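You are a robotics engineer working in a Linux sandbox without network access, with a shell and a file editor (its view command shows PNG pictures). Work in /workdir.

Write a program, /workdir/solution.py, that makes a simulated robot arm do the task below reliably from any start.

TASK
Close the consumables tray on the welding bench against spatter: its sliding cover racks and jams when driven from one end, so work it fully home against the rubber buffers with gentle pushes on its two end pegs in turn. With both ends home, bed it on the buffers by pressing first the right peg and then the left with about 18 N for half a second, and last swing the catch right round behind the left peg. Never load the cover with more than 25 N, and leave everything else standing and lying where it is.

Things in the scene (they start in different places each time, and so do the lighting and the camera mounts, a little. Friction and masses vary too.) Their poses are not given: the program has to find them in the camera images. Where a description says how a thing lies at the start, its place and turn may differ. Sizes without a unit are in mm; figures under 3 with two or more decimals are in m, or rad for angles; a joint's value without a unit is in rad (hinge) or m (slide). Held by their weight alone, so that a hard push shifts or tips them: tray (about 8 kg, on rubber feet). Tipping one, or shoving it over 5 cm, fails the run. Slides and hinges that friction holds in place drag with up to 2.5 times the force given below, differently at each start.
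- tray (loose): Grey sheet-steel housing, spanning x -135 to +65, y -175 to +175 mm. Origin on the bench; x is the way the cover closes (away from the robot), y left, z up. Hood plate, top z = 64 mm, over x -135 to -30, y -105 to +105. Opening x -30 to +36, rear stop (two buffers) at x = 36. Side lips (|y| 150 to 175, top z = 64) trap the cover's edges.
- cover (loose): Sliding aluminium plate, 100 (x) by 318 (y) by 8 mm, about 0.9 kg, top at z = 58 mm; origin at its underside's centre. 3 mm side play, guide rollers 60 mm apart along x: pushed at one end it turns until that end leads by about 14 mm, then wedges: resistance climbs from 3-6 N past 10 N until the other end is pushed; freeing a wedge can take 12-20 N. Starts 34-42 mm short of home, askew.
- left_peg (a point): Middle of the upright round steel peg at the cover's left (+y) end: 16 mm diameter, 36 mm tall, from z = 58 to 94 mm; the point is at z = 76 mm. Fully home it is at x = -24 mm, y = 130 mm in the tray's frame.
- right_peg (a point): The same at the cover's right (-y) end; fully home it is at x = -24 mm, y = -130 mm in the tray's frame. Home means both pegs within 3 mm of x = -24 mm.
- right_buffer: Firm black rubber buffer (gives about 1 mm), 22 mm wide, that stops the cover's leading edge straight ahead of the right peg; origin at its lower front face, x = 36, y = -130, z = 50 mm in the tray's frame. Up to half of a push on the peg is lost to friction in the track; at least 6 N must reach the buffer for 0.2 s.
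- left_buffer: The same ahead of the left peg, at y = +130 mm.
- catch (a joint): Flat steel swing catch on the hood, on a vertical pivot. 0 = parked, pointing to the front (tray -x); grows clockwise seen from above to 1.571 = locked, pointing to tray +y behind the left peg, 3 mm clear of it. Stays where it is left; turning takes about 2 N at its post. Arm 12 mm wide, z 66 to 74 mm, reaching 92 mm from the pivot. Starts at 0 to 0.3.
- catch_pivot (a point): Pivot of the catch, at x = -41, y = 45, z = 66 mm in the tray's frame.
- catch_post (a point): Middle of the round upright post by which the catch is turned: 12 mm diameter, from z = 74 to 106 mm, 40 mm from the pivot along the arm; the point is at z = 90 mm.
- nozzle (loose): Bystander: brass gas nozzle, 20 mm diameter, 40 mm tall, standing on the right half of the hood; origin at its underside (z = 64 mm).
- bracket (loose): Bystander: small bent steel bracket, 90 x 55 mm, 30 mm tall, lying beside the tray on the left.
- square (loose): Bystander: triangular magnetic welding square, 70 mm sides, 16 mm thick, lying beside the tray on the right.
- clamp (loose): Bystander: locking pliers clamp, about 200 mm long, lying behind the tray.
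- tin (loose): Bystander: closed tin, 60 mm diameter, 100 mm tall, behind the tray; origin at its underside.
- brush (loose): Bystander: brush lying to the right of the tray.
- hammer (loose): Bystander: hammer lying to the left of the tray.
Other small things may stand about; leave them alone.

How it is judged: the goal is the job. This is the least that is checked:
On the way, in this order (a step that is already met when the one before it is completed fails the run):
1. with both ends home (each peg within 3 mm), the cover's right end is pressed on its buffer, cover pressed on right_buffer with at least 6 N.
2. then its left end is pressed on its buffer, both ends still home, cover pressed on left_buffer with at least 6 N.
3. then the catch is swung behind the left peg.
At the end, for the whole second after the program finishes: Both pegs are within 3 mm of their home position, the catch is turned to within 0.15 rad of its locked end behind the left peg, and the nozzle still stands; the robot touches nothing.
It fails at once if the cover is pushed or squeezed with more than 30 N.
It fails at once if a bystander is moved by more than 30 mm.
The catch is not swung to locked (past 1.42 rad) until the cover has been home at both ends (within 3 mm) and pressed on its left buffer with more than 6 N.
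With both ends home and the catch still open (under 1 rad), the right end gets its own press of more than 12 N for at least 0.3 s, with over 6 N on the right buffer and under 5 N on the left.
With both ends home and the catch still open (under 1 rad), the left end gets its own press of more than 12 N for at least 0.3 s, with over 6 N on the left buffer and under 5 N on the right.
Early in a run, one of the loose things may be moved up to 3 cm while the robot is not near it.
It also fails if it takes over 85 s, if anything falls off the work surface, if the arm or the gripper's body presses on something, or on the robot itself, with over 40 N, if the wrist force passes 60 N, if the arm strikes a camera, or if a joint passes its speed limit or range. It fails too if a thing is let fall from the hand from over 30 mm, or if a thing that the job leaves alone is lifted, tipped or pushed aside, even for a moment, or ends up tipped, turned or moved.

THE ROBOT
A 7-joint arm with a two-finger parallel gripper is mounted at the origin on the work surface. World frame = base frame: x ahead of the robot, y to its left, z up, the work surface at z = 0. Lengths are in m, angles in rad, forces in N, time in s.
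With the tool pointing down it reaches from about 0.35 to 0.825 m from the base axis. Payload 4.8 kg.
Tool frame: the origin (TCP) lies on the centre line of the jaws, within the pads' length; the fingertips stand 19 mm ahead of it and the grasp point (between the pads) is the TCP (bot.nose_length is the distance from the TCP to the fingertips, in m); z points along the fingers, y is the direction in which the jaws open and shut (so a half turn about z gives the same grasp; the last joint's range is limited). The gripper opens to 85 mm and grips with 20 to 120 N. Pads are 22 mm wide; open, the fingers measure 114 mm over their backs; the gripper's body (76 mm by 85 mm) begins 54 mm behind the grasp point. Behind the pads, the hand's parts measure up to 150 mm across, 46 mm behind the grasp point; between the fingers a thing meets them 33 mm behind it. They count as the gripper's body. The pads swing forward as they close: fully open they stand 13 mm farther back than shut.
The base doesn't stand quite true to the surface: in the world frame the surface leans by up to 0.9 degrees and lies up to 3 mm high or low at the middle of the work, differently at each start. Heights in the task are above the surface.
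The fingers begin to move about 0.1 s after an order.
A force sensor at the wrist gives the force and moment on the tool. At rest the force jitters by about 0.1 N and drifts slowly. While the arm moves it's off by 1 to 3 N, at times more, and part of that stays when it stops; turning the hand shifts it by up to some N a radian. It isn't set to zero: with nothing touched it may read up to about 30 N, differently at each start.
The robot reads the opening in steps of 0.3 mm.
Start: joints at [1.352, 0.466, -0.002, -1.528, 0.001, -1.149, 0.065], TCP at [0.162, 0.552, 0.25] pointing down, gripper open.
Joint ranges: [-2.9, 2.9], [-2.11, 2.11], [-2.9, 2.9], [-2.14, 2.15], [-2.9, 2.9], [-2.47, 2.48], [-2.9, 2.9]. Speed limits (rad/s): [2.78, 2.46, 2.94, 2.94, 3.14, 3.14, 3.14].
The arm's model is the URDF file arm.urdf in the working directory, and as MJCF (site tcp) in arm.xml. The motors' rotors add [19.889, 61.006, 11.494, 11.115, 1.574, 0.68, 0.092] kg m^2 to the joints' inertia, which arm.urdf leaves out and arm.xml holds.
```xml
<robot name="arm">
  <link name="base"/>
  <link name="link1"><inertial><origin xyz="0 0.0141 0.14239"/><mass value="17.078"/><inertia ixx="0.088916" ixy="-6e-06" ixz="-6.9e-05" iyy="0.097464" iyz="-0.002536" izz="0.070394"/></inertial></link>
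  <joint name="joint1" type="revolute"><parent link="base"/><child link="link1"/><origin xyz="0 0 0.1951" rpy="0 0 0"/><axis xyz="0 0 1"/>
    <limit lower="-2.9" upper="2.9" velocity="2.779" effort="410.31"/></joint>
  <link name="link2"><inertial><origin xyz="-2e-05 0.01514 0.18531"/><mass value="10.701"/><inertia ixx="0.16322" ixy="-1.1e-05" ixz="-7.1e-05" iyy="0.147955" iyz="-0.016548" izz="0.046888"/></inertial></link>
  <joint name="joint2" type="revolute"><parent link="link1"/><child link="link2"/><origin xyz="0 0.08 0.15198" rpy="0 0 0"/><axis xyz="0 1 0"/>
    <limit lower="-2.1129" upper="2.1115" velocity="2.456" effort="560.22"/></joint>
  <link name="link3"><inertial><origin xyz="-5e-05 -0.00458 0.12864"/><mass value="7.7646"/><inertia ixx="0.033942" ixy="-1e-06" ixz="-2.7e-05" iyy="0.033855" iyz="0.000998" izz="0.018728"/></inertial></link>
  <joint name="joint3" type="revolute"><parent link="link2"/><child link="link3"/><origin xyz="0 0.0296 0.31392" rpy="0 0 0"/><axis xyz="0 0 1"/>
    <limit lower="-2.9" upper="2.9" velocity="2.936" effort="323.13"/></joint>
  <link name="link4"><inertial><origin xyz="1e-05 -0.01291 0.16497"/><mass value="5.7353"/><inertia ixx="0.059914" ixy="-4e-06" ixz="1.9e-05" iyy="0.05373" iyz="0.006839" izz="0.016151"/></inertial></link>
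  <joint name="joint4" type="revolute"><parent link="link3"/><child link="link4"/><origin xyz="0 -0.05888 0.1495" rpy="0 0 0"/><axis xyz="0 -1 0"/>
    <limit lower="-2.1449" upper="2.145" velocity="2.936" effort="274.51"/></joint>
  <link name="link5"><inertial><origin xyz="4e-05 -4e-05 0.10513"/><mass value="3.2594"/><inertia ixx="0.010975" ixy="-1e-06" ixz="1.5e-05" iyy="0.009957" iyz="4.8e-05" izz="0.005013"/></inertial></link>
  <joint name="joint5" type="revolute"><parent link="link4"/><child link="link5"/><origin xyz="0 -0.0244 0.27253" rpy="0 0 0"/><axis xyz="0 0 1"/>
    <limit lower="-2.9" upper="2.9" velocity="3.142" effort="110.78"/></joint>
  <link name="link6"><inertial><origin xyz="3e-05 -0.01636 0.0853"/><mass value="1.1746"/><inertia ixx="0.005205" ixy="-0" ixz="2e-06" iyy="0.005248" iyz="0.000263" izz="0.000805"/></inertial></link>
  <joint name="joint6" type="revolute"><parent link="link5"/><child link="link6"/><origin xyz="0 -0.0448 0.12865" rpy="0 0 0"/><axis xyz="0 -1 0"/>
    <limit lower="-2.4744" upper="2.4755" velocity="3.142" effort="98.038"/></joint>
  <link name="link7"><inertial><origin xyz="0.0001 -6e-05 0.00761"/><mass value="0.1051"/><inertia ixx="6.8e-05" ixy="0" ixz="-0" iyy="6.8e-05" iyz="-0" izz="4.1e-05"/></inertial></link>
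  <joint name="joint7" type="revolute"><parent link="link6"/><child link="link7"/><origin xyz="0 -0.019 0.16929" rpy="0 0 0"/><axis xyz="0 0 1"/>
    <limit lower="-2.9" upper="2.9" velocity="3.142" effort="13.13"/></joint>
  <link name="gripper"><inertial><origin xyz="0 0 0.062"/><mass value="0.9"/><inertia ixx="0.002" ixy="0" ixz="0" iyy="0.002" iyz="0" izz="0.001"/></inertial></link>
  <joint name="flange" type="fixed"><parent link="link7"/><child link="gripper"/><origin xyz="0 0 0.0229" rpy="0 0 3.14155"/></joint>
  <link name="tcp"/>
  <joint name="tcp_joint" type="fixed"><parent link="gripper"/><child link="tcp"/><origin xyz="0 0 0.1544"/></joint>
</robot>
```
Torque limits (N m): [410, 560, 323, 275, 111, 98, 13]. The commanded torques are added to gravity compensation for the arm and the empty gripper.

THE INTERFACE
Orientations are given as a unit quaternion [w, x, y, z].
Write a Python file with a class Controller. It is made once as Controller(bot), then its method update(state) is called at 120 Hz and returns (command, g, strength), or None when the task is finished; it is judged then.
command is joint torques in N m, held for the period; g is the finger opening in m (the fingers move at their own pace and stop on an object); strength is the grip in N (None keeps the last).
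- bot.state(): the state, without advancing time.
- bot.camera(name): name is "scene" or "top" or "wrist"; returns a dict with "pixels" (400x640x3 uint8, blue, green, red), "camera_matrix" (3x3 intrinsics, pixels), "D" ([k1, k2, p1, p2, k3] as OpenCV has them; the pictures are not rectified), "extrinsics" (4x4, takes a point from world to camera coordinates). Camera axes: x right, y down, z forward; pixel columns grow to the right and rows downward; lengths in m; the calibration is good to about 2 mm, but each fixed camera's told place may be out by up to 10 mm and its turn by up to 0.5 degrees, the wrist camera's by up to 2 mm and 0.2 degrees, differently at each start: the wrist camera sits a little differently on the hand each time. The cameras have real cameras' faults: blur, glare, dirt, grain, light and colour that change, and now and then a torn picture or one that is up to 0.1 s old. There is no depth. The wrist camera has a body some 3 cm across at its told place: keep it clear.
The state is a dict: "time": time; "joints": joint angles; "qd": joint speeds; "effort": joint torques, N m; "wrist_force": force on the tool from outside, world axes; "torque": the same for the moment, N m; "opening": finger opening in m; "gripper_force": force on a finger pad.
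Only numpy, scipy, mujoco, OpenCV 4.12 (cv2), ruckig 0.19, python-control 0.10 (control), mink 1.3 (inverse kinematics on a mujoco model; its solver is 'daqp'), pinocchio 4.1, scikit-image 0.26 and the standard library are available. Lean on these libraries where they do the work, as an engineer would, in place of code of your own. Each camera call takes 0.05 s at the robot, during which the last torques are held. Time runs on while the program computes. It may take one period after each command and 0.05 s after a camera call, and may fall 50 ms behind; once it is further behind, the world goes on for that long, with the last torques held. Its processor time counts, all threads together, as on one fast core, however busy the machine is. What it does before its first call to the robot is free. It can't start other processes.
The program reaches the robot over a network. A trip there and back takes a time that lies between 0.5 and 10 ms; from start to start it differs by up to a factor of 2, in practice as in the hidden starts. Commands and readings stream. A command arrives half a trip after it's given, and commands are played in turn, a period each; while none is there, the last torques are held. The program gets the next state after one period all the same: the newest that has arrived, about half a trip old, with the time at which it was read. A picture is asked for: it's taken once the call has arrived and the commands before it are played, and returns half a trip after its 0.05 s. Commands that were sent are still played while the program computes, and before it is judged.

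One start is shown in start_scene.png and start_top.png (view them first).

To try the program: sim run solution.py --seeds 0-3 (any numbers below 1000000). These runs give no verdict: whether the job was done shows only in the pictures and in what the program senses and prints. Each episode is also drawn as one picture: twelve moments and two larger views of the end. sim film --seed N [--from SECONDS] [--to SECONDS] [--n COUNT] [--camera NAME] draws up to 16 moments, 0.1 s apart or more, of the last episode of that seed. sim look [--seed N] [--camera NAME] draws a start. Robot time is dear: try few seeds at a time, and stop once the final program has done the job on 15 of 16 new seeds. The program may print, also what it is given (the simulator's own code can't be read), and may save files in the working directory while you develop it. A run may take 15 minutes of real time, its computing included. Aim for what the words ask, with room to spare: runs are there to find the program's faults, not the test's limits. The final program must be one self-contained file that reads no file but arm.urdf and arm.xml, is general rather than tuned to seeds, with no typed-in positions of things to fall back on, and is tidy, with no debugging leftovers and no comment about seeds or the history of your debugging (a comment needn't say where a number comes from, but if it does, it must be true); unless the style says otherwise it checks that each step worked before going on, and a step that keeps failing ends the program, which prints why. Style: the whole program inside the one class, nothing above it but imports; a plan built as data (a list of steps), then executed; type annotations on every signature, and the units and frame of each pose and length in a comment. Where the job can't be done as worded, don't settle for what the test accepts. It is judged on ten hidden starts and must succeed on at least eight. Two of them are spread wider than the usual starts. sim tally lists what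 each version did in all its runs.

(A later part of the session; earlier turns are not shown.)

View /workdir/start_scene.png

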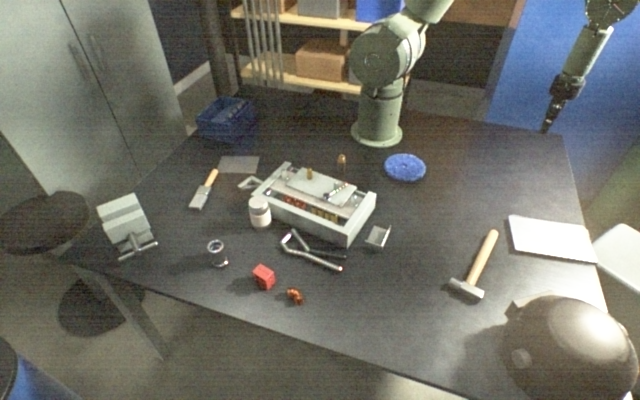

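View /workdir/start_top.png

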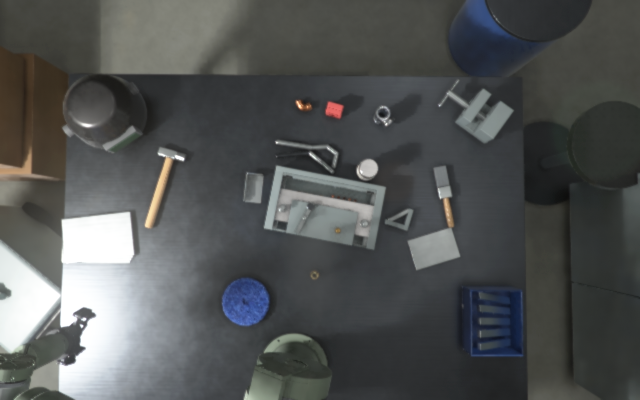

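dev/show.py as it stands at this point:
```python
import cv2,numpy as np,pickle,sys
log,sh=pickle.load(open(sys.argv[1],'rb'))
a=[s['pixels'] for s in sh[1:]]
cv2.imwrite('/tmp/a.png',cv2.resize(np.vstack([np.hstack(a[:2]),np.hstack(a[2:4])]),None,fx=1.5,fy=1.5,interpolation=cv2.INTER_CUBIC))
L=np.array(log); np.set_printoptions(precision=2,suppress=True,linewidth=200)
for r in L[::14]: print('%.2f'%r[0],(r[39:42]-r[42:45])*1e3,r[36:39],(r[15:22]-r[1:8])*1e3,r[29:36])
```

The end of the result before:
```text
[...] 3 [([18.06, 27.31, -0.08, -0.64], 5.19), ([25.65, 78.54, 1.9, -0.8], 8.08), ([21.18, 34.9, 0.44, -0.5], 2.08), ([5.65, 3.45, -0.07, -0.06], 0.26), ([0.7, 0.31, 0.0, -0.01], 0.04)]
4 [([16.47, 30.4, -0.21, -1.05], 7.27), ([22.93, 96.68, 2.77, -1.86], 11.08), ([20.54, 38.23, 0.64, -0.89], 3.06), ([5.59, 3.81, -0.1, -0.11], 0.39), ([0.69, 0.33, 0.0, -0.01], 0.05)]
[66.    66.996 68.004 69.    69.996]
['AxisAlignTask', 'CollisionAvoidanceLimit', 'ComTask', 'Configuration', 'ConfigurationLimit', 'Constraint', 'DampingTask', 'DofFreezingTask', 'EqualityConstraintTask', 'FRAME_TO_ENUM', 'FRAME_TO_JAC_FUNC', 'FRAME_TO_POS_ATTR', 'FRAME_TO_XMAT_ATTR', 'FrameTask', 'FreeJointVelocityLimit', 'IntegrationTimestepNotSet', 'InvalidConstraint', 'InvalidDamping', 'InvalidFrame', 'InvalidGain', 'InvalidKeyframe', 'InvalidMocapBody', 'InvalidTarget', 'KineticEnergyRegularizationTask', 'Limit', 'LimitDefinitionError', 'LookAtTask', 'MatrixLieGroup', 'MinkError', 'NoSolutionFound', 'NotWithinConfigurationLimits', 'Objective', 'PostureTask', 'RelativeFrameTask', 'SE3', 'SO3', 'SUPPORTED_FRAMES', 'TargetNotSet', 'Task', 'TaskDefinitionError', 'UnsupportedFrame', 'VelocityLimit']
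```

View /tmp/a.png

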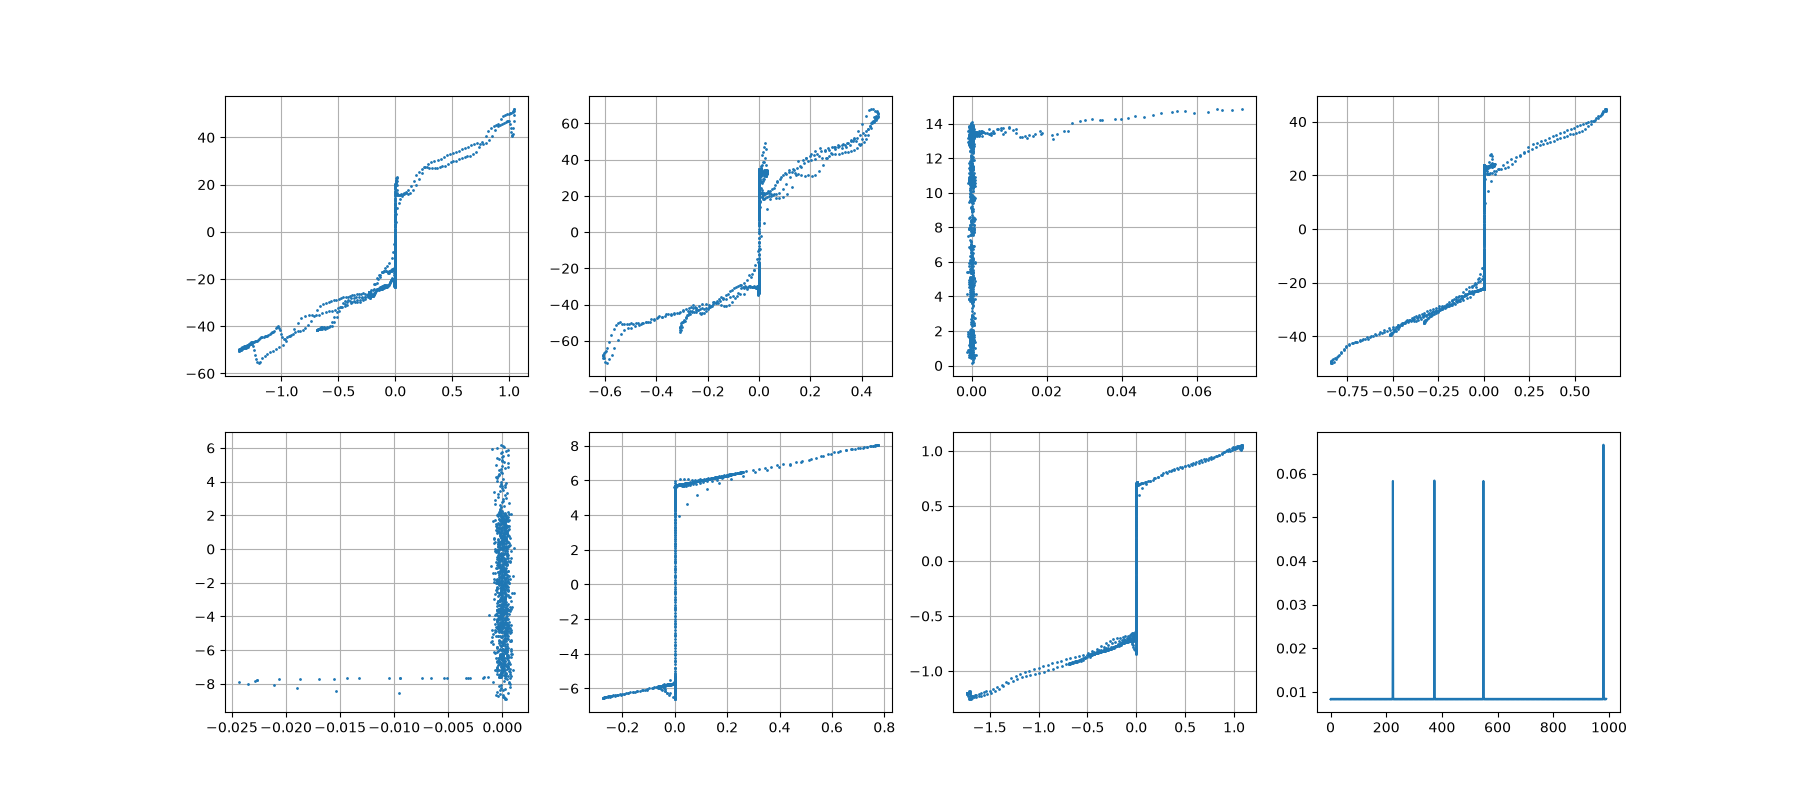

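```bash
cd /workdir; cat > solution.py <<'E'
from collections.abc import Generator
from typing import Any

import cv2
import mink
import mujoco
import numpy as np
import ruckig
from scipy.optimize import least_squares
from scipy.spatial.transform import Rotation


class Controller:
    """Works the tray's cover home, beds it on its buffers and swings the catch.

    The shut fingers push with their side. Between pushes the wrist camera measures
    the tray and how far each end of the cover still has to go.

    Units are m, rad, N and s. The world frame is the robot's base frame. The tray
    frame has its origin on the bench, x the way the cover closes, y left and z up.
    A hand pose is [x, y, z, yaw] of the TCP with the fingers pointing down, yaw being
    the heading of the tool's x axis. Whatever takes time is a generator that is
    advanced once per control period.
    """

    class StepFailed(Exception):
        """A step did not have the effect it should have."""

    Task = Generator[None, None, Any]

    # ---- The tray (lengths in m, tray frame) ----
    RIM_Z = 0.064
    COVER_Z = 0.058
    RIM_EDGES = np.array([  # x0, y0, x1, y1 at RIM_Z, the metal on the left-hand side
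        [65, -175, 65, 175], [65, 175, -135, 175], [-135, -175, 65, -175],
        [-135, 175, -135, 150], [-135, 105, -135, -105], [-135, -150, -135, -175],
        [-135, 150, 35, 150], [35, -150, -135, -150],
        [-30, 105, -135, 105], [-135, -105, -30, -105], [-30, -105, -30, 105],
    ]) / 1000
    COVER_EDGES = np.array([  # the same at COVER_Z, with the cover home
        [36, -145, 36, 145], [-64, 146, -64, 109], [-64, -109, -64, -146],
    ]) / 1000
    PEG_HOME_X = -0.024
    PEG_Y = {"left": 0.130, "right": -0.130}
    PEG_RADIUS = 0.008
    PIVOT = np.array([-0.041, 0.045])  # x, y
    POST_ARM = 0.040  # from the pivot to the post
    POST_RADIUS = 0.006
    POST_TOP_Z = 0.106
    CATCH_Z = 0.074  # top of the catch's arm
    CATCH_LOCKED = np.pi / 2  # rad

    # ---- The hand's places (m; heights are the fingertips', tray frame) ----
    PAD_HALF_WIDTH = 0.011  # from the TCP to the pushing face, along tool x
    PEG_PUSH_Z = 0.071
    POST_PUSH_Z = 0.083
    CLEAR_Z = 0.130  # above the pegs, the post and the nozzle
    VIEW_POINT = np.array([-0.052, -0.012, 0.235])  # x, y, z: the whole tray is in view
    STAND_OFF = 0.008  # between finger and peg or post on the way down and up

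    # ---- Pushing ----
    LEAD = 0.010  # m by which one end is taken past the other; it wedges at 0.014
    HOME_GAP = 0.0018  # m short of home that still counts as home
    PUSH_SPEED = 0.020  # m/s
    CREEP_SPEED = 0.004  # m/s, where a stop is expected
    CREEP_ZONE = 0.003  # m ahead of the expected stop
    SPEED_PER_NEWTON = 0.0006  # m/s for each N left below the allowed force
    WEDGE_FORCE = 11.0  # N: a leading end that resists this much is wedging
    FREEING_FORCE = 22.0  # N: the most that is used on a trailing end
    SEAT_FORCE = 4.0  # N above the sliding drag that shows a stop has been met
    PRESS_FORCE = 18.0  # N
    PRESS_TIME = 0.55  # s
    BUMP_FORCE = 12.0  # N that is taken for a collision on the way down
    MAX_PUSHES = 11
    ATTEMPTS = 3
    EARLY = 15.0  # s during which the tray is checked again just before each touch
    DEADLINE = 82.0  # s

    # ---- The arm ----
    DT = 1 / 120  # s
    BANDWIDTH = 38.0  # rad/s
    COULOMB = np.array([21.0, 31.0, 13.0, 22.0, 7.5, 5.7, 0.7])  # N m
    VISCOUS = np.array([20.0, 32.0, 20.0, 27.0, 3.0, 2.6, 0.28])  # N m s/rad
    TORQUE_LIMIT = 0.7 * np.array([410, 560, 323, 275, 111, 98, 13])  # N m
    GRIP = 20.0  # N

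    def __init__(self, bot: Any) -> None:
        cv2.setNumThreads(1)
        self.bot = bot
        self.model = mujoco.MjModel.from_xml_path("arm.xml")
        self.model.opt.gravity[:] = 0  # the robot compensates gravity itself
        self.data = mujoco.MjData(self.model)
        self.ik = mink.Configuration(self.model)
        self.ik_hand = mink.FrameTask("tcp", "site", 1.0, 1.0)
        self.ik_elbow = mink.DofFreezingTask(self.model, [2])
        self.ik_limits = [mink.ConfigurationLimit(self.model)]
        self.planner = ruckig.Ruckig(4, self.DT)

        self.state: dict[str, Any] = {}
        self.setpoint = np.zeros(4)  # hand pose, world frame
        self.joint_speed = np.zeros(7)  # rad/s, of the setpoint
        self.integral = np.zeros(7)  # rad/s^2
        self.force = np.zeros(3)  # N, world axes, smoothed
        self.force_zero = np.zeros(3)  # N, world axes

        self.tray = np.eye(4)  # takes a point from the tray frame to the world frame
        self.gaps = {"left": 0.0, "right": 0.0}  # m each peg is short of home, tray x
        self.catch = 0.0  # rad

        self.plan = [
            ("find the tray", self.find_tray, ()),
            ("work the cover home", self.close_cover, ()),
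            ("bed the right end", self.bed_end, ("right",)),
            ("bed the left end", self.bed_end, ("left",)),
            ("check the cover", self.check_cover, ()),
            ("swing the catch", self.swing_catch, ()),
            ("check the cover again", self.check_cover, ()),
        ]
        self.program = self.execute()

    def update(self, state: dict[str, Any]) -> tuple[np.ndarray, float, float] | None:
        """Advances the plan by one period and returns the command for it."""
        first = not self.state
        self.state = state
        self.data.qpos[:] = state["joints"]
        self.data.qvel[:] = state["qd"]
        mujoco.mj_forward(self.model, self.data)
        self.force += (1.0 if first else 0.4) * (state["wrist_force"] - self.force)
        if first:
            self.hold_start_pose()
        if state["time"] > self.DEADLINE:
            print("Stopped: out of time.")
            return None
        try:
            next(self.program)
        except StopIteration:
            return None
        return self.servo(), 0.0, self.GRIP

    def execute(self) -> Task:
        """Runs the plan's steps in order, repeating a step that fails."""
        yield from self.wait(0.05)
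        for name, step, arguments in self.plan:
            for attempt in range(1, self.ATTEMPTS + 1):
                try:
                    yield from step(*arguments)
                    break
                except self.StepFailed as reason:
                    print(f"Attempt {attempt} to {name} failed: {reason}.")
                    yield from self.lift_clear()
            else:
                print(f"Stopped: could not {name}.")
                return
        print(f"Done: pegs {self.describe_gaps()}, catch at {self.catch:.2f} rad.")

    # ------------------------------------------------------------------ steps

    def find_tray(self) -> Task:
        """Finds the tray roughly from the top camera, then closely from the wrist."""
        picture = self.bot.camera("top")
        yield
        reach_middle = np.array([0.6, 0.0])  # m, world frame
        yield from self.search_tray(picture, reach_middle, 0.32, np.arange(-0.9, 0.91, 0.04))
        yield from self.survey(search=True)

    def close_cover(self) -> Task:
        """Pushes the trailing peg a little past the other until both are home."""
        for _ in range(self.MAX_PUSHES):
            trailing, leading = sorted(self.gaps, key=self.gaps.get, reverse=True)
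            if self.gaps[trailing] < self.HOME_GAP:
                return
            before = sum(self.gaps.values())
            yield from self.get_behind_peg(trailing)
            yield from self.push_peg(trailing, self.gaps[leading])
            yield from self.back_away(self.STAND_OFF / 2)
            yield from self.survey()
            if before - sum(self.gaps.values()) < 0.0005:
                raise self.StepFailed(f"the cover did not move, pegs {self.describe_gaps()}")
        raise self.StepFailed(f"too many pushes, pegs {self.describe_gaps()}")

    def bed_end(self, side: str) -> Task:
        """Presses one peg with PRESS_FORCE for PRESS_TIME."""
        yield from self.get_behind_peg(side)
        pose = self.to_tray(self.setpoint)
        home_x = self.behind_peg(0.0)  # m, tray frame
        touch_x = self.behind_peg(self.gaps[side])
        held = 0.0  # s
        deadline = self.state["time"] + 6.0
        while held < self.PRESS_TIME:
            force = self.resistance()
            if pose[0] > home_x + 0.010 or self.state["time"] > deadline:
                yield from self.back_away(self.STAND_OFF)
                raise self.StepFailed(f"no steady press on the {side} peg ({force:.1f} N)")
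            held = held + self.DT if abs(force - self.PRESS_FORCE) < 1.5 else 0.0
            speed = self.speed_towards(touch_x - pose[0])
            pose[0] += self.DT * min(speed, self.SPEED_PER_NEWTON * (self.PRESS_FORCE - force))
            self.setpoint = self.to_world(pose)
            yield
        short = home_x - self.fingertip()[0]
        yield from self.back_away(self.STAND_OFF)
        if short > 0.004:
            raise self.StepFailed(f"the {side} peg stopped {1000 * short:.1f} mm short of home")

    def check_cover(self) -> Task:
        """Confirms that both ends are home, so that the catch clears the left peg."""
        if not self.at_view_point():
            yield from self.survey()
        if max(self.gaps.values()) > 0.0025:
            yield from self.survey()
            raise self.StepFailed(f"pegs {self.describe_gaps()}")

    def swing_catch(self) -> Task:
        """Pushes the post round its arc, the hand turning with it, up to the stop."""
        start = min(self.catch, 1.0) - self.STAND_OFF / self.POST_ARM - 0.05  # rad
        yield from self.descend_to(self.behind_post(start))
        near_stop = self.CATCH_LOCKED - 0.16  # rad
        for (angle,) in self.profile([start], [near_stop], [0.7], [2.0], [15.0]):
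            if np.linalg.norm(self.force - self.force_zero) > self.FREEING_FORCE - 4:
                yield from self.back_away(self.STAND_OFF)
                raise self.StepFailed(f"the catch is blocked at {angle:.2f} rad")
            self.setpoint = self.to_world(self.behind_post(angle))
            yield

        # Turning the hand has shifted the force reading, so it is zeroed again off the post.
        yield from self.back_away(0.003)
        yield from self.zero_force()
        angle = near_stop - 0.003 / self.POST_ARM
        while self.resistance() < 9.0 and angle < self.CATCH_LOCKED + 0.15:
            angle += self.DT * 1.25 * self.CREEP_SPEED / self.POST_ARM
            self.setpoint = self.to_world(self.behind_post(angle))
            yield
        yield from self.back_away(self.STAND_OFF)
        yield from self.survey()
        if self.catch < self.CATCH_LOCKED - 0.08:
            raise self.StepFailed(f"the catch stands at {self.catch:.2f} rad")

    # ------------------------------------------------------------------ pushing

    def get_behind_peg(self, side: str) -> Task:
        """Brings the fingers down behind a peg."""
        yield from self.lift_clear()
        if self.state["time"] < self.EARLY:
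            yield from self.move(self.to_world(self.peg_approach(side, self.CLEAR_Z)))
            yield from self.wait(0.12)
            try:
                yield from self.confirm_tray(self.bot.camera("wrist"))
            except self.StepFailed as reason:
                print(f"Looking again: {reason}.")
                yield from self.survey(search=True)
        yield from self.descend_to(self.peg_approach(side, self.PEG_PUSH_Z))

    def push_peg(self, side: str, other_gap: float) -> Task:
        """Pushes a peg until it leads the other by LEAD, wedges or meets its buffer.

        other_gap is how far the other peg is short of home (m, tray x).
        """
        pose = self.to_tray(self.setpoint)
        home_x = self.behind_peg(0.0)  # this and the next two: m, tray frame
        level_x = self.behind_peg(other_gap)
        goal_x = level_x + self.LEAD
        if goal_x > home_x - 0.001:
            goal_x = home_x + 0.005  # the buffer, not the position, ends this push
        drag, stalled = 0.0, 0.0  # N, s
        while pose[0] < goal_x - 0.0002 and stalled < 0.6:
            force = self.resistance()
            near_home = pose[0] > home_x - self.CREEP_ZONE
            if not near_home:
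                drag += 0.1 * (force - drag)
            if near_home and force > min(max(drag, 4.0) + self.SEAT_FORCE, self.PRESS_FORCE):
                return
            if pose[0] > level_x + self.LEAD / 2 and force > self.WEDGE_FORCE:
                return
            speed = min(self.speed_towards(home_x - pose[0]),
                        np.sqrt(0.4 * (goal_x - pose[0])),
                        2 * self.SPEED_PER_NEWTON * (self.FREEING_FORCE - force))
            stalled = stalled + self.DT if speed < 0.001 else 0.0
            pose[0] += self.DT * speed
            self.setpoint = self.to_world(pose)
            yield

    def speed_towards(self, distance: float) -> float:
        """Pushing speed (m/s) with a stop expected at the given distance (m)."""
        braking = np.sqrt(self.CREEP_SPEED**2 + 0.3 * max(distance - self.CREEP_ZONE, 0.0))
        return min(self.PUSH_SPEED, braking)

    def behind_peg(self, gap: float) -> float:
        """Tray x (m) of the TCP when it touches a peg that is gap (m) short of home."""
        return self.PEG_HOME_X - gap - self.PEG_RADIUS - self.PAD_HALF_WIDTH

    def peg_approach(self, side: str, height: float) -> np.ndarray:
        """Hand pose (tray frame) STAND_OFF behind a peg, the fingertips at height (m)."""
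        x = self.behind_peg(self.gaps[side]) - self.STAND_OFF
        return np.array([x, self.PEG_Y[side], height + self.bot.nose_length, 0.0])

    def behind_post(self, angle: float) -> np.ndarray:
        """Hand pose (tray frame) that touches the post with the catch at angle (rad)."""
        along = np.array([-np.cos(angle), np.sin(angle)])
        ahead = np.array([np.sin(angle), np.cos(angle)])
        xy = self.PIVOT + self.POST_ARM * along - (self.POST_RADIUS + self.PAD_HALF_WIDTH) * ahead
        return np.array([*xy, self.POST_PUSH_Z + self.bot.nose_length, np.pi / 2 - angle])

    def zero_force(self) -> Task:
        """Takes the force reading at rest, with nothing touched, as zero."""
        yield from self.wait(0.1)
        readings = []
        for _ in range(10):
            readings.append(self.state["wrist_force"])
            yield
        self.force_zero = np.mean(readings, axis=0)

    def resistance(self) -> float:
        """Force (N) that opposes a push along the tool's x axis."""
        return float((self.force_zero - self.force) @ self.data.site_xmat[0, ::3])

    def describe_gaps(self) -> str:
        """The last measured distances from home, in words."""
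        parts = [f"{side} {1000 * gap:.1f} mm" for side, gap in self.gaps.items()]
        return " and ".join(parts) + " short of home"

    # ------------------------------------------------------------------ moving

    def to_world(self, pose: np.ndarray) -> np.ndarray:
        """A hand pose taken from the tray frame to the world frame."""
        return np.append(self.transform(self.tray, pose[:3]), pose[3] + self.heading(self.tray))

    def to_tray(self, pose: np.ndarray) -> np.ndarray:
        """A hand pose taken from the world frame to the tray frame."""
        position = self.transform(np.linalg.inv(self.tray), pose[:3])
        return np.append(position, pose[3] - self.heading(self.tray))

    def fingertip(self) -> np.ndarray:
        """Measured position of the fingertips (m, tray frame)."""
        tip = self.data.site_xpos[0] + self.bot.nose_length * self.data.site_xmat[0, 2::3]
        return self.transform(np.linalg.inv(self.tray), tip)

    def view_pose(self) -> np.ndarray:
        """Hand pose (world frame) from which the tray is surveyed."""
        return self.to_world(np.append(self.VIEW_POINT + [0, 0, self.bot.nose_length], 0.0))

    def at_view_point(self) -> bool:
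        """Whether the hand has stayed where it made the last survey."""
        return bool(np.linalg.norm(self.setpoint[:3] - self.view_pose()[:3]) < 0.04)

    def descend_to(self, pose: np.ndarray) -> Task:
        """Goes over a hand pose (tray frame), down to it and zeroes the force there."""
        yield from self.lift_clear()
        above = pose.copy()
        above[2] = self.CLEAR_Z + self.bot.nose_length
        yield from self.move(self.to_world(above))
        free_force = self.force.copy()
        for setpoint in self.path(self.to_world(pose), 0.12):
            if np.linalg.norm(self.force - free_force) > self.BUMP_FORCE:
                yield from self.survey(search=True)
                raise self.StepFailed("the fingers met something on the way down")
            self.setpoint = setpoint
            yield
        yield from self.zero_force()

    def back_away(self, distance: float) -> Task:
        """Draws the fingers back along the tool's x axis by distance (m)."""
        yaw = self.setpoint[3]
        yield from self.move(self.setpoint - distance * np.array([np.cos(yaw), np.sin(yaw), 0, 0]))

    def lift_clear(self) -> Task:
        """Raises the fingers straight up to CLEAR_Z if they are below it."""
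        pose = self.to_tray(self.setpoint)
        height = self.CLEAR_Z + self.bot.nose_length
        if pose[2] < height - 0.002:
            pose[2] = height
            yield from self.move(self.to_world(pose))

    def move(self, goal: np.ndarray) -> Task:
        """Moves in a straight line to a hand pose (world frame)."""
        for setpoint in self.path(goal, 0.45):
            self.setpoint = setpoint
            yield

    def path(self, goal: np.ndarray, speed: float) -> Generator[np.ndarray, None, None]:
        """Hand poses (world frame), one per period, from the setpoint to goal at speed (m/s)."""
        return self.profile(self.setpoint, goal, [speed] * 3 + [1.8],
                            [1.8] * 3 + [6.0], [20.0] * 3 + [60.0])

    def profile(self, start: Any, goal: Any, speed: list[float], acceleration: list[float],
                jerk: list[float]) -> Generator[np.ndarray, None, None]:
        """Samples of a jerk-limited move from rest to rest, one per period."""
        request = ruckig.InputParameter(len(start))
        request.current_position, request.target_position = list(start), list(goal)
        request.max_velocity, request.max_acceleration, request.max_jerk = speed, acceleration, jerk
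        request.synchronization = ruckig.Synchronization.Phase
        trajectory = ruckig.Trajectory(len(start))
        ruckig.Ruckig(len(start)).calculate(request, trajectory)
        for time in np.arange(self.DT, trajectory.duration + self.DT, self.DT):
            yield np.array(trajectory.at_time(time)[0])

    def wait(self, duration: float) -> Task:
        """Holds the setpoint for duration (s)."""
        for _ in range(round(duration / self.DT)):
            yield

    def hold_start_pose(self) -> None:
        """Makes the present hand pose the setpoint."""
        yaw = self.heading(self.data.site_xmat[0].reshape(3, 3))
        self.setpoint = np.append(self.data.site_xpos[0], yaw)
        self.ik.update(self.state["joints"])
        for _ in range(3):
            self.follow_setpoint()

    def follow_setpoint(self) -> np.ndarray:
        """Moves the joint reference onto the setpoint and returns its speed (rad/s)."""
        turn = mink.SO3.from_rpy_radians(np.pi, 0.0, self.setpoint[3])
        self.ik_hand.set_target(mink.SE3.from_rotation_and_translation(turn, self.setpoint[:3]))
        speed = mink.solve_ik(self.ik, [self.ik_hand, self.ik_elbow], self.DT, "daqp",
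                              damping=1e-6, limits=self.ik_limits)
        self.ik.integrate_inplace(speed, self.DT)
        return speed

    def servo(self) -> np.ndarray:
        """Joint torques (N m): computed-torque PID with friction feed-forward."""
        error = self.ik.q - self.state["joints"]
        speed = self.follow_setpoint()
        acceleration = np.clip((speed - self.joint_speed) / self.DT, -10.0, 10.0)
        speed_error = self.joint_speed - self.state["qd"]
        self.joint_speed = speed
        stiffness = self.BANDWIDTH**2
        self.integral += 5.0 * stiffness * error * self.DT
        demand = acceleration + stiffness * error + 1.6 * self.BANDWIDTH * speed_error + self.integral
        torque = np.zeros(7)
        mujoco.mj_mulM(self.model, self.data, torque, demand)
        torque += self.data.qfrc_bias + self.COULOMB * np.tanh(speed / 0.002) + self.VISCOUS * speed
        return np.clip(torque, -self.TORQUE_LIMIT, self.TORQUE_LIMIT)

    # ------------------------------------------------------------------ seeing

    def survey(self, search: bool = False) -> Task:
        """Goes to the view point and measures the tray, the cover and the catch.

        With search set, or after a poor picture, the tray is first looked for afresh.
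        """
        yield from self.lift_clear()
        yield from self.move(self.view_pose())
        yield from self.wait(0.15)
        for attempt in range(1, self.ATTEMPTS + 1):
            picture = self.bot.camera("wrist")
            yield
            known = self.tray
            try:
                if search or attempt > 1:
                    yaws = self.heading(self.tray) + np.arange(-0.15, 0.151, 0.025)
                    yield from self.search_tray(picture, self.tray[:2, 3], 0.07, yaws)
                yield from self.fit_tray(picture)
                yield from self.fit_cover(picture)
                yield from self.fit_catch(picture)
                return
            except self.StepFailed:
                shifted = self.view_pose()
                self.tray = known
                if attempt == self.ATTEMPTS:
                    raise
                # A slightly different view point moves glare and dirt off the edges.
                yield from self.move(shifted + [0.0, 0.015 * (-1) ** attempt, 0.02, 0.0])
                yield from self.wait(0.15)

    def search_tray(self, picture: dict[str, Any], middle: np.ndarray, radius: float,
                    yaws: np.ndarray) -> Task:
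        """Sets the tray's pose by matching its outline to a plan view of the picture.

        The origin is sought within radius (m) of middle (m, world x and y), at the
        given headings (rad, world frame).
        """
        cell, half = 0.003, 75  # m per cell of the plan view; cells to the template's middle
        count = 2 * (round(radius / cell) + half) + 1
        axis = cell * (np.arange(count) - count // 2)
        x, y = np.meshgrid(middle[0] + axis, middle[1] + axis)
        plan = self.sample(picture, np.dstack([x, y, np.full_like(x, self.RIM_Z)]), 1.0)
        yield
        # Gradients with their angle doubled and their size capped: edges count alike
        # whatever their contrast and polarity.
        dy, dx = np.gradient(cv2.GaussianBlur(plan, (0, 0), 0.8))
        doubled = np.nan_to_num((dx + 1j * dy) ** 2)
        doubled /= np.abs(doubled) + 0.04**2
        field = cv2.GaussianBlur(np.dstack([doubled.real, doubled.imag]).astype("f4"), (0, 0), 0.8)
        matches = []
        for yaw in yaws:
            yield
            turn = Rotation.from_euler("z", yaw).as_matrix()[:2, :2]
            template = np.zeros((2 * half + 1, 2 * half + 1, 2), "f4")
            for a, b in self.RIM_EDGES.reshape(-1, 2, 2) @ turn.T / cell + half:
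                angle = 2 * np.arctan2(b[1] - a[1], b[0] - a[0])
                cv2.line(template, np.rint(a).astype(int), np.rint(b).astype(int),
                         (-np.cos(angle), -np.sin(angle)))
            scores = cv2.matchTemplate(field, template, cv2.TM_CCORR) / np.sum(template**2)
            _, score, _, (column, row) = cv2.minMaxLoc(scores)
            matches.append((score, yaw, x[0, column + half], y[row + half, 0]))
        score, yaw, origin_x, origin_y = max(matches)
        if score < 0.25:
            raise self.StepFailed(f"no tray in the picture (best match {score:.2f})")
        self.tray = self.pose_matrix(np.array([origin_x, origin_y, 0.0, 0.0, 0.0, yaw]))

    def fit_tray(self, picture: dict[str, Any]) -> Task:
        """Refines the tray's full pose on the edges of its rim and hood."""
        for reach in (0.007, 0.003):  # m searched to either side of an edge
            points, normals = self.outline_points(picture)
            offsets, found = self.find_edges(picture, points, normals, reach)
            yield
            if found.sum() < 40:
                raise self.StepFailed("too few of the tray's edges are visible")
            eye = np.linalg.inv(picture["extrinsics"])[:3, 3]  # m, world frame
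            rays = self.transform(self.tray, points + offsets[:, None] * normals) - eye
            start = np.append(self.tray[:3, 3],
                              Rotation.from_matrix(self.tray[:3, :3]).as_euler("xyz"))
            fit = least_squares(self.outline_errors, start, loss="cauchy", f_scale=0.0005,
                                x_scale=[1, 1, 1, 8, 8, 8], max_nfev=12,
                                args=(eye, rays[found], points[found], normals[found]))
            self.tray = self.pose_matrix(fit.x)
            yield
        share = np.sum(np.abs(fit.fun) < 0.001) / len(points)
        if share < 0.55:
            raise self.StepFailed(f"only {share:.0%} of the tray's outline fits the picture")

    def outline_errors(self, pose: np.ndarray, eye: np.ndarray, rays: np.ndarray,
                       points: np.ndarray, normals: np.ndarray) -> np.ndarray:
        """By how much (m) rays from eye (world frame) miss the outline's points (tray frame).

        pose is the tray's, as pose_matrix takes it. The last two terms favour a level tray.
        """
        tray = self.pose_matrix(pose)
        eye, rays = (eye - pose[:3]) @ tray[:3, :3], rays @ tray[:3, :3]
        hits = eye + rays * (self.RIM_Z - eye[2]) / rays[:, 2:]
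        return np.append(np.sum((hits - points) * normals, axis=1), 0.02 * pose[3:5])

    def confirm_tray(self, picture: dict[str, Any]) -> Task:
        """Fails unless the edges seen from close by are where they were measured."""
        yield
        points, normals = self.outline_points(picture)
        offsets, found = self.find_edges(picture, points, normals, 0.006)
        agrees = found & (np.abs(offsets) < 0.003)
        for axis in (0, 1):
            facing = np.abs(normals[:, axis]) > 0.5
            if agrees[facing].sum() < 0.4 * facing.sum():
                raise self.StepFailed("the tray is not where it was")

    def fit_cover(self, picture: dict[str, Any]) -> Task:
        """Measures both pegs' distances from home by the cover's front and rear edges."""
        points, normals = self.edge_points(self.COVER_EDGES, self.COVER_Z, 0.004)
        step = 0.0005  # m
        gaps = np.arange(-0.006, 0.062, step)
        brightness = self.sample(picture, self.transform(
            self.tray, points[:, None] - gaps[:, None] * [1, 0, 0]), 0.6)
        # Positive where the cover's side of an edge is the brighter one.
        rise = np.nan_to_num(np.gradient(brightness, axis=1)) * normals[:, :1]
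        evidence = np.tanh(rise / 0.12) * np.where(normals[:, :1] < 0, 2.0, 1.0)
        yield
        across = points[:, 1] / (self.PEG_Y["left"] - self.PEG_Y["right"])
        lines = []
        for skew in np.arange(-0.018, 0.0181, 0.001):  # m, left gap minus right gap
            columns = np.arange(len(gaps)) + np.rint(across * skew / step).astype(int)[:, None]
            score = np.take_along_axis(evidence, columns.clip(0, len(gaps) - 1), axis=1).mean(0)
            lines.append((score.max(), gaps[score.argmax()], skew))
        _, middle, skew = max(lines)
        yield
        guess = middle + skew * across
        offsets, found = self.find_edges(picture, points - guess[:, None] * [1, 0, 0], normals,
                                         0.002, signed=True)
        if found.mean() < 0.4:
            raise self.StepFailed("the cover's edges are not visible")
        seen = (guess - offsets * normals[:, 0])[found]
        basis = np.column_stack([0.5 + across, 0.5 - across])[found]
        fit = least_squares(self.linear_errors, [middle + skew / 2, middle - skew / 2],
                            loss="soft_l1", f_scale=0.0005, max_nfev=10, args=(basis, seen))
        self.gaps = {"left": float(fit.x[0]), "right": float(fit.x[1])}

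    def fit_catch(self, picture: dict[str, Any]) -> Task:
        """Measures the catch's angle by the sides of its arm and the top of its post."""
        yield
        angles = np.arange(-0.06, self.CATCH_LOCKED + 0.08, 0.01)
        # Outlines with the catch parked: m, tray axes, from the pivot.
        sides = np.array([[-0.018, 0.006, -0.090, 0.006], [-0.090, -0.006, -0.018, -0.006]])
        points, normals = self.edge_points(sides, self.CATCH_Z, 0.004)
        around = np.linspace(0, 2 * np.pi, 16, endpoint=False)
        ring = np.column_stack([np.cos(around), np.sin(around), np.zeros_like(around)])
        points = np.vstack([points, [-self.POST_ARM, 0, self.POST_TOP_Z] + self.POST_RADIUS * ring])
        normals = np.vstack([normals, ring])
        turns = Rotation.from_euler("z", -angles[:, None]).as_matrix()
        outside, inside = (
            self.sample(picture, self.transform(self.tray, np.append(self.PIVOT, 0.0) + np.einsum(
                "aij,pj->api", turns, points + offset * normals)), 0.6)
            for offset in (0.001, -0.001))
        score = np.tanh(np.abs(np.nan_to_num(inside - outside)) / 0.2).mean(axis=1)
        self.catch = float(angles[score.argmax()])

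    def outline_points(self, picture: dict[str, Any]) -> tuple[np.ndarray, np.ndarray]:
        """Points and normals (tray frame) of the rim edges in view that hide their own wall."""
        points, normals = self.edge_points(self.RIM_EDGES, self.RIM_Z, 0.006)
        sight = np.linalg.inv(picture["extrinsics"] @ self.tray)[:3, 3] - points
        sharp = np.sum(sight * normals, axis=1) < 0.1 * sight[:, 2]
        in_view = np.isfinite(self.sample(picture, self.transform(self.tray, points[None]), 0.6)[0])
        return points[sharp & in_view], normals[sharp & in_view]

    def find_edges(self, picture: dict[str, Any], points: np.ndarray, normals: np.ndarray,
                   reach: float, signed: bool = False) -> tuple[np.ndarray, np.ndarray]:
        """Offset (m) of the strongest edge along each normal, and whether there is one.

        points (m) and normals are in the tray frame. With signed set, only edges
        that darken along the normal count.
        """
        step = 0.00025  # m
        offsets = np.arange(-reach - step, reach + 1.5 * step, step)
        lines = points[:, None] + offsets[:, None] * normals[:, None]
        tangents = np.cross(normals, [0, 0, 1])[:, None]
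        brightness = np.mean([
            self.sample(picture, self.transform(self.tray, lines + along * tangents), 0.6)
            for along in (-0.0015, 0.0, 0.0015)], axis=0)
        fall = -cv2.GaussianBlur(np.gradient(brightness, step, axis=1), (7, 1), 1.5)
        strength = np.nan_to_num(fall if signed else np.abs(fall))  # per m
        best = strength.argmax(axis=1)
        found = (strength.max(axis=1) > 25.0) & (best > 0) & (best < len(offsets) - 1)
        return offsets[best], found

    def sample(self, picture: dict[str, Any], points: np.ndarray, blur: float) -> np.ndarray:
        """Log brightness at a grid of points (m, world frame); NaN where they are not seen."""
        if blur not in picture:
            picture[blur] = self.log_brightness(picture, blur)
        local = self.transform(picture["extrinsics"], points)
        x, y = local[..., 0] / local[..., 2], local[..., 1] / local[..., 2]
        k1, k2, p1, p2, k3 = picture["D"]
        r2 = np.minimum(x * x + y * y, 1.3)  # the lens model holds only inside the picture
        radial = 1 + r2 * (k1 + r2 * (k2 + r2 * k3))
        x, y = (x * radial + 2 * p1 * x * y + p2 * (r2 + 2 * x * x),
                y * radial + 2 * p2 * x * y + p1 * (r2 + 2 * y * y))
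        matrix = picture["camera_matrix"]
        return cv2.remap(picture[blur], (matrix[0, 0] * x + matrix[0, 2]).astype("f4"),
                         (matrix[1, 1] * y + matrix[1, 2]).astype("f4"), cv2.INTER_LINEAR,
                         borderValue=np.nan)

    def log_brightness(self, picture: dict[str, Any], blur: float) -> np.ndarray:
        """The picture as log brightness, smoothed by blur (pixels), NaN behind the fingers."""
        grey = cv2.cvtColor(picture["pixels"], cv2.COLOR_BGR2GRAY).astype("f4")
        image = np.log(cv2.GaussianBlur(grey, (0, 0), blur) + 15.0)
        tool = np.eye(4)
        tool[:3, :3], tool[:3, 3] = self.data.site_xmat[0].reshape(3, 3), self.data.site_xpos[0]
        tool_to_camera = picture["extrinsics"] @ tool
        if np.linalg.norm(tool_to_camera[:3, 3]) < 0.2:  # the camera is on the hand
            hand = np.array([  # m, tool frame
                [12, -16, 23], [12, 16, 23], [12, 18, -14], [12, 60, -16], [12, 60, -75],
                [12, -60, -75], [12, -60, -16], [12, -18, -14]]) / 1000
            pixels, _ = cv2.projectPoints(self.transform(tool_to_camera, hand), np.zeros(3),
                                          np.zeros(3), picture["camera_matrix"], None)
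            image[cv2.fillPoly(np.zeros(image.shape, "u1"), [pixels.astype("i4")], 1) > 0] = np.nan
        return image

    # ------------------------------------------------------------------ geometry

    @staticmethod
    def edge_points(edges: np.ndarray, height: float, spacing: float) -> tuple[np.ndarray, np.ndarray]:
        """Points spacing (m) apart on level edges at height (m), with outward normals."""
        points, normals = [], []
        for a, b in edges.reshape(-1, 2, 2):
            length = np.linalg.norm(b - a)
            along = (b - a) / length
            for distance in np.linspace(0.004, length - 0.004, round(length / spacing)):
                points.append([*(a + distance * along), height])
                normals.append([along[1], -along[0], 0.0])
        return np.array(points), np.array(normals)

    @staticmethod
    def linear_errors(unknowns: np.ndarray, basis: np.ndarray, seen: np.ndarray) -> np.ndarray:
        """Residuals of a linear model."""
        return basis @ unknowns - seen

    @staticmethod
    def pose_matrix(pose: np.ndarray) -> np.ndarray:
        """The 4x4 transform of [x, y, z (m), roll, pitch, yaw (rad)] in the world frame."""
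        matrix = np.eye(4)
        matrix[:3, :3], matrix[:3, 3] = Rotation.from_euler("xyz", pose[3:]).as_matrix(), pose[:3]
        return matrix

    @staticmethod
    def transform(matrix: np.ndarray, points: np.ndarray) -> np.ndarray:
        """Points (m) taken through a 4x4 transform."""
        return points @ matrix[:3, :3].T + matrix[:3, 3]

    @staticmethod
    def heading(matrix: np.ndarray) -> float:
        """Direction (rad, about world z) of a frame's x axis."""
        return float(np.arctan2(matrix[1, 0], matrix[0, 0]))
E
cat > dev/vis.py <<'E'
import sys,pickle,time,numpy as np,cv2,mujoco,types
sys.path.insert(0,'.'); from solution import Controller
np.set_printoptions(precision=4,suppress=True,linewidth=200)
def run(g):
    mx=0;tot=0
    while True:
        t=time.process_time()
        try: next(g)
        except StopIteration: d=time.process_time()-t; return '%.0f/%.0fms'%(max(mx,d)*1e3,(tot+d)*1e3)
        except Controller.StepFailed as e: return 'FAIL '+str(e)
        d=time.process_time()-t; mx=max(mx,d); tot+=d
def draw(c,p):
    im=cv2.resize(p['pixels'],None,fx=2,fy=2,interpolation=cv2.INTER_CUBIC)
    def dots(P,col):
        uv,_=cv2.projectPoints(c.transform(p['extrinsics']@c.tray,P),np.zeros(3),np.zeros(3),p['camera_matrix'],np.array(p['D']))
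        for u in uv[:,0]:
            if abs(u).max()<3000: cv2.circle(im,(int(round(u[0]*2+.5)),int(round(u[1]*2+.5))),1,col,-1)
    dots(c.edge_points(c.RIM_EDGES,.064,.006)[0],(255,100,0)); dots(c.outline_points(p)[0],(0,255,0))
    P=c.edge_points(c.COVER_EDGES,.058,.005)[0]; a=P[:,1]/.26; P[:,0]-=c.gaps['left']*(.5+a)+c.gaps['right']*(.5-a); dots(P,(0,0,255))
    t=np.linspace(0,6.28,12); ring=np.c_[np.cos(t),np.sin(t),0*t]
    for s in c.gaps: dots(ring*.008+[-.024-c.gaps[s],c.PEG_Y[s],.094],(0,0,255))
    u=np.array([-np.cos(c.catch),np.sin(c.catch),0]); dots(ring*.006+[-.041,.045,.106]+.04*u,(255,0,255)); dots(np.outer(np.linspace(0,.092,15),u)+[-.041,.045,.074],(255,0,255))
    m=np.isnan(c.log_brightness(p,.6)).astype('u1'); cs,_=cv2.findContours(m,0,2); cv2.drawContours(im,[x*2 for x in cs],-1,(0,255,255))
    return im
if __name__=='__main__':
    log,sh=pickle.load(open(sys.argv[1],'rb'))[:2]
    c=Controller(types.SimpleNamespace(nose_length=.019)); ims=[]
    for i,p in enumerate(sh):
        c.data.qpos[:]=p['q']; mujoco.mj_forward(c.model,c.data)
        if i==0: print(run(c.search_tray(p,np.array([.6,0]),.32,np.arange(-.9,.91,.04))))
        elif i==1:
            print(run(c.search_tray(p,c.tray[:2,3],.07,c.heading(c.tray)+np.arange(-.15,.151,.025))),c.tray[:3,3])
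            print(run(c.fit_tray(p)),run(c.fit_cover(p)),run(c.fit_catch(p)),c.gaps,c.catch)
        else: print(run(c.confirm_tray(p)))
        print(c.tray[:3,3],c.tray[2,:2],c.heading(c.tray))
        if i: ims.append(draw(c,p))
    cv2.imwrite('/tmp/a.png',np.vstack([np.hstack(ims[:2]),np.hstack(ims[2:4])]))
E
python dev/vis.py data/c_*.pkl
```

View /tmp/a.png

```text
36/957ms
[ 0.576 -0.006  0.   ] [0. 0.] 0.220000000000001
8/101ms [ 0.582 -0.021  0.   ]
30/66ms 11/21ms 8/8ms {'left': 0.038658232390339546, 'right': 0.039209487383409285} 0.18000000000000005
[ 0.5808 -0.0222  0.0009] [-0.0145  0.0034] 0.22560457195330244
12/12ms
[ 0.5808 -0.0222  0.0009] [-0.0145  0.0034] 0.22560457195330244
12/12ms
[ 0.5808 -0.0222  0.0009] [-0.0145  0.0034] 0.22560457195330244
12/12ms
[ 0.5808 -0.0222  0.0009] [-0.0145  0.0034] 0.22560457195330244
```

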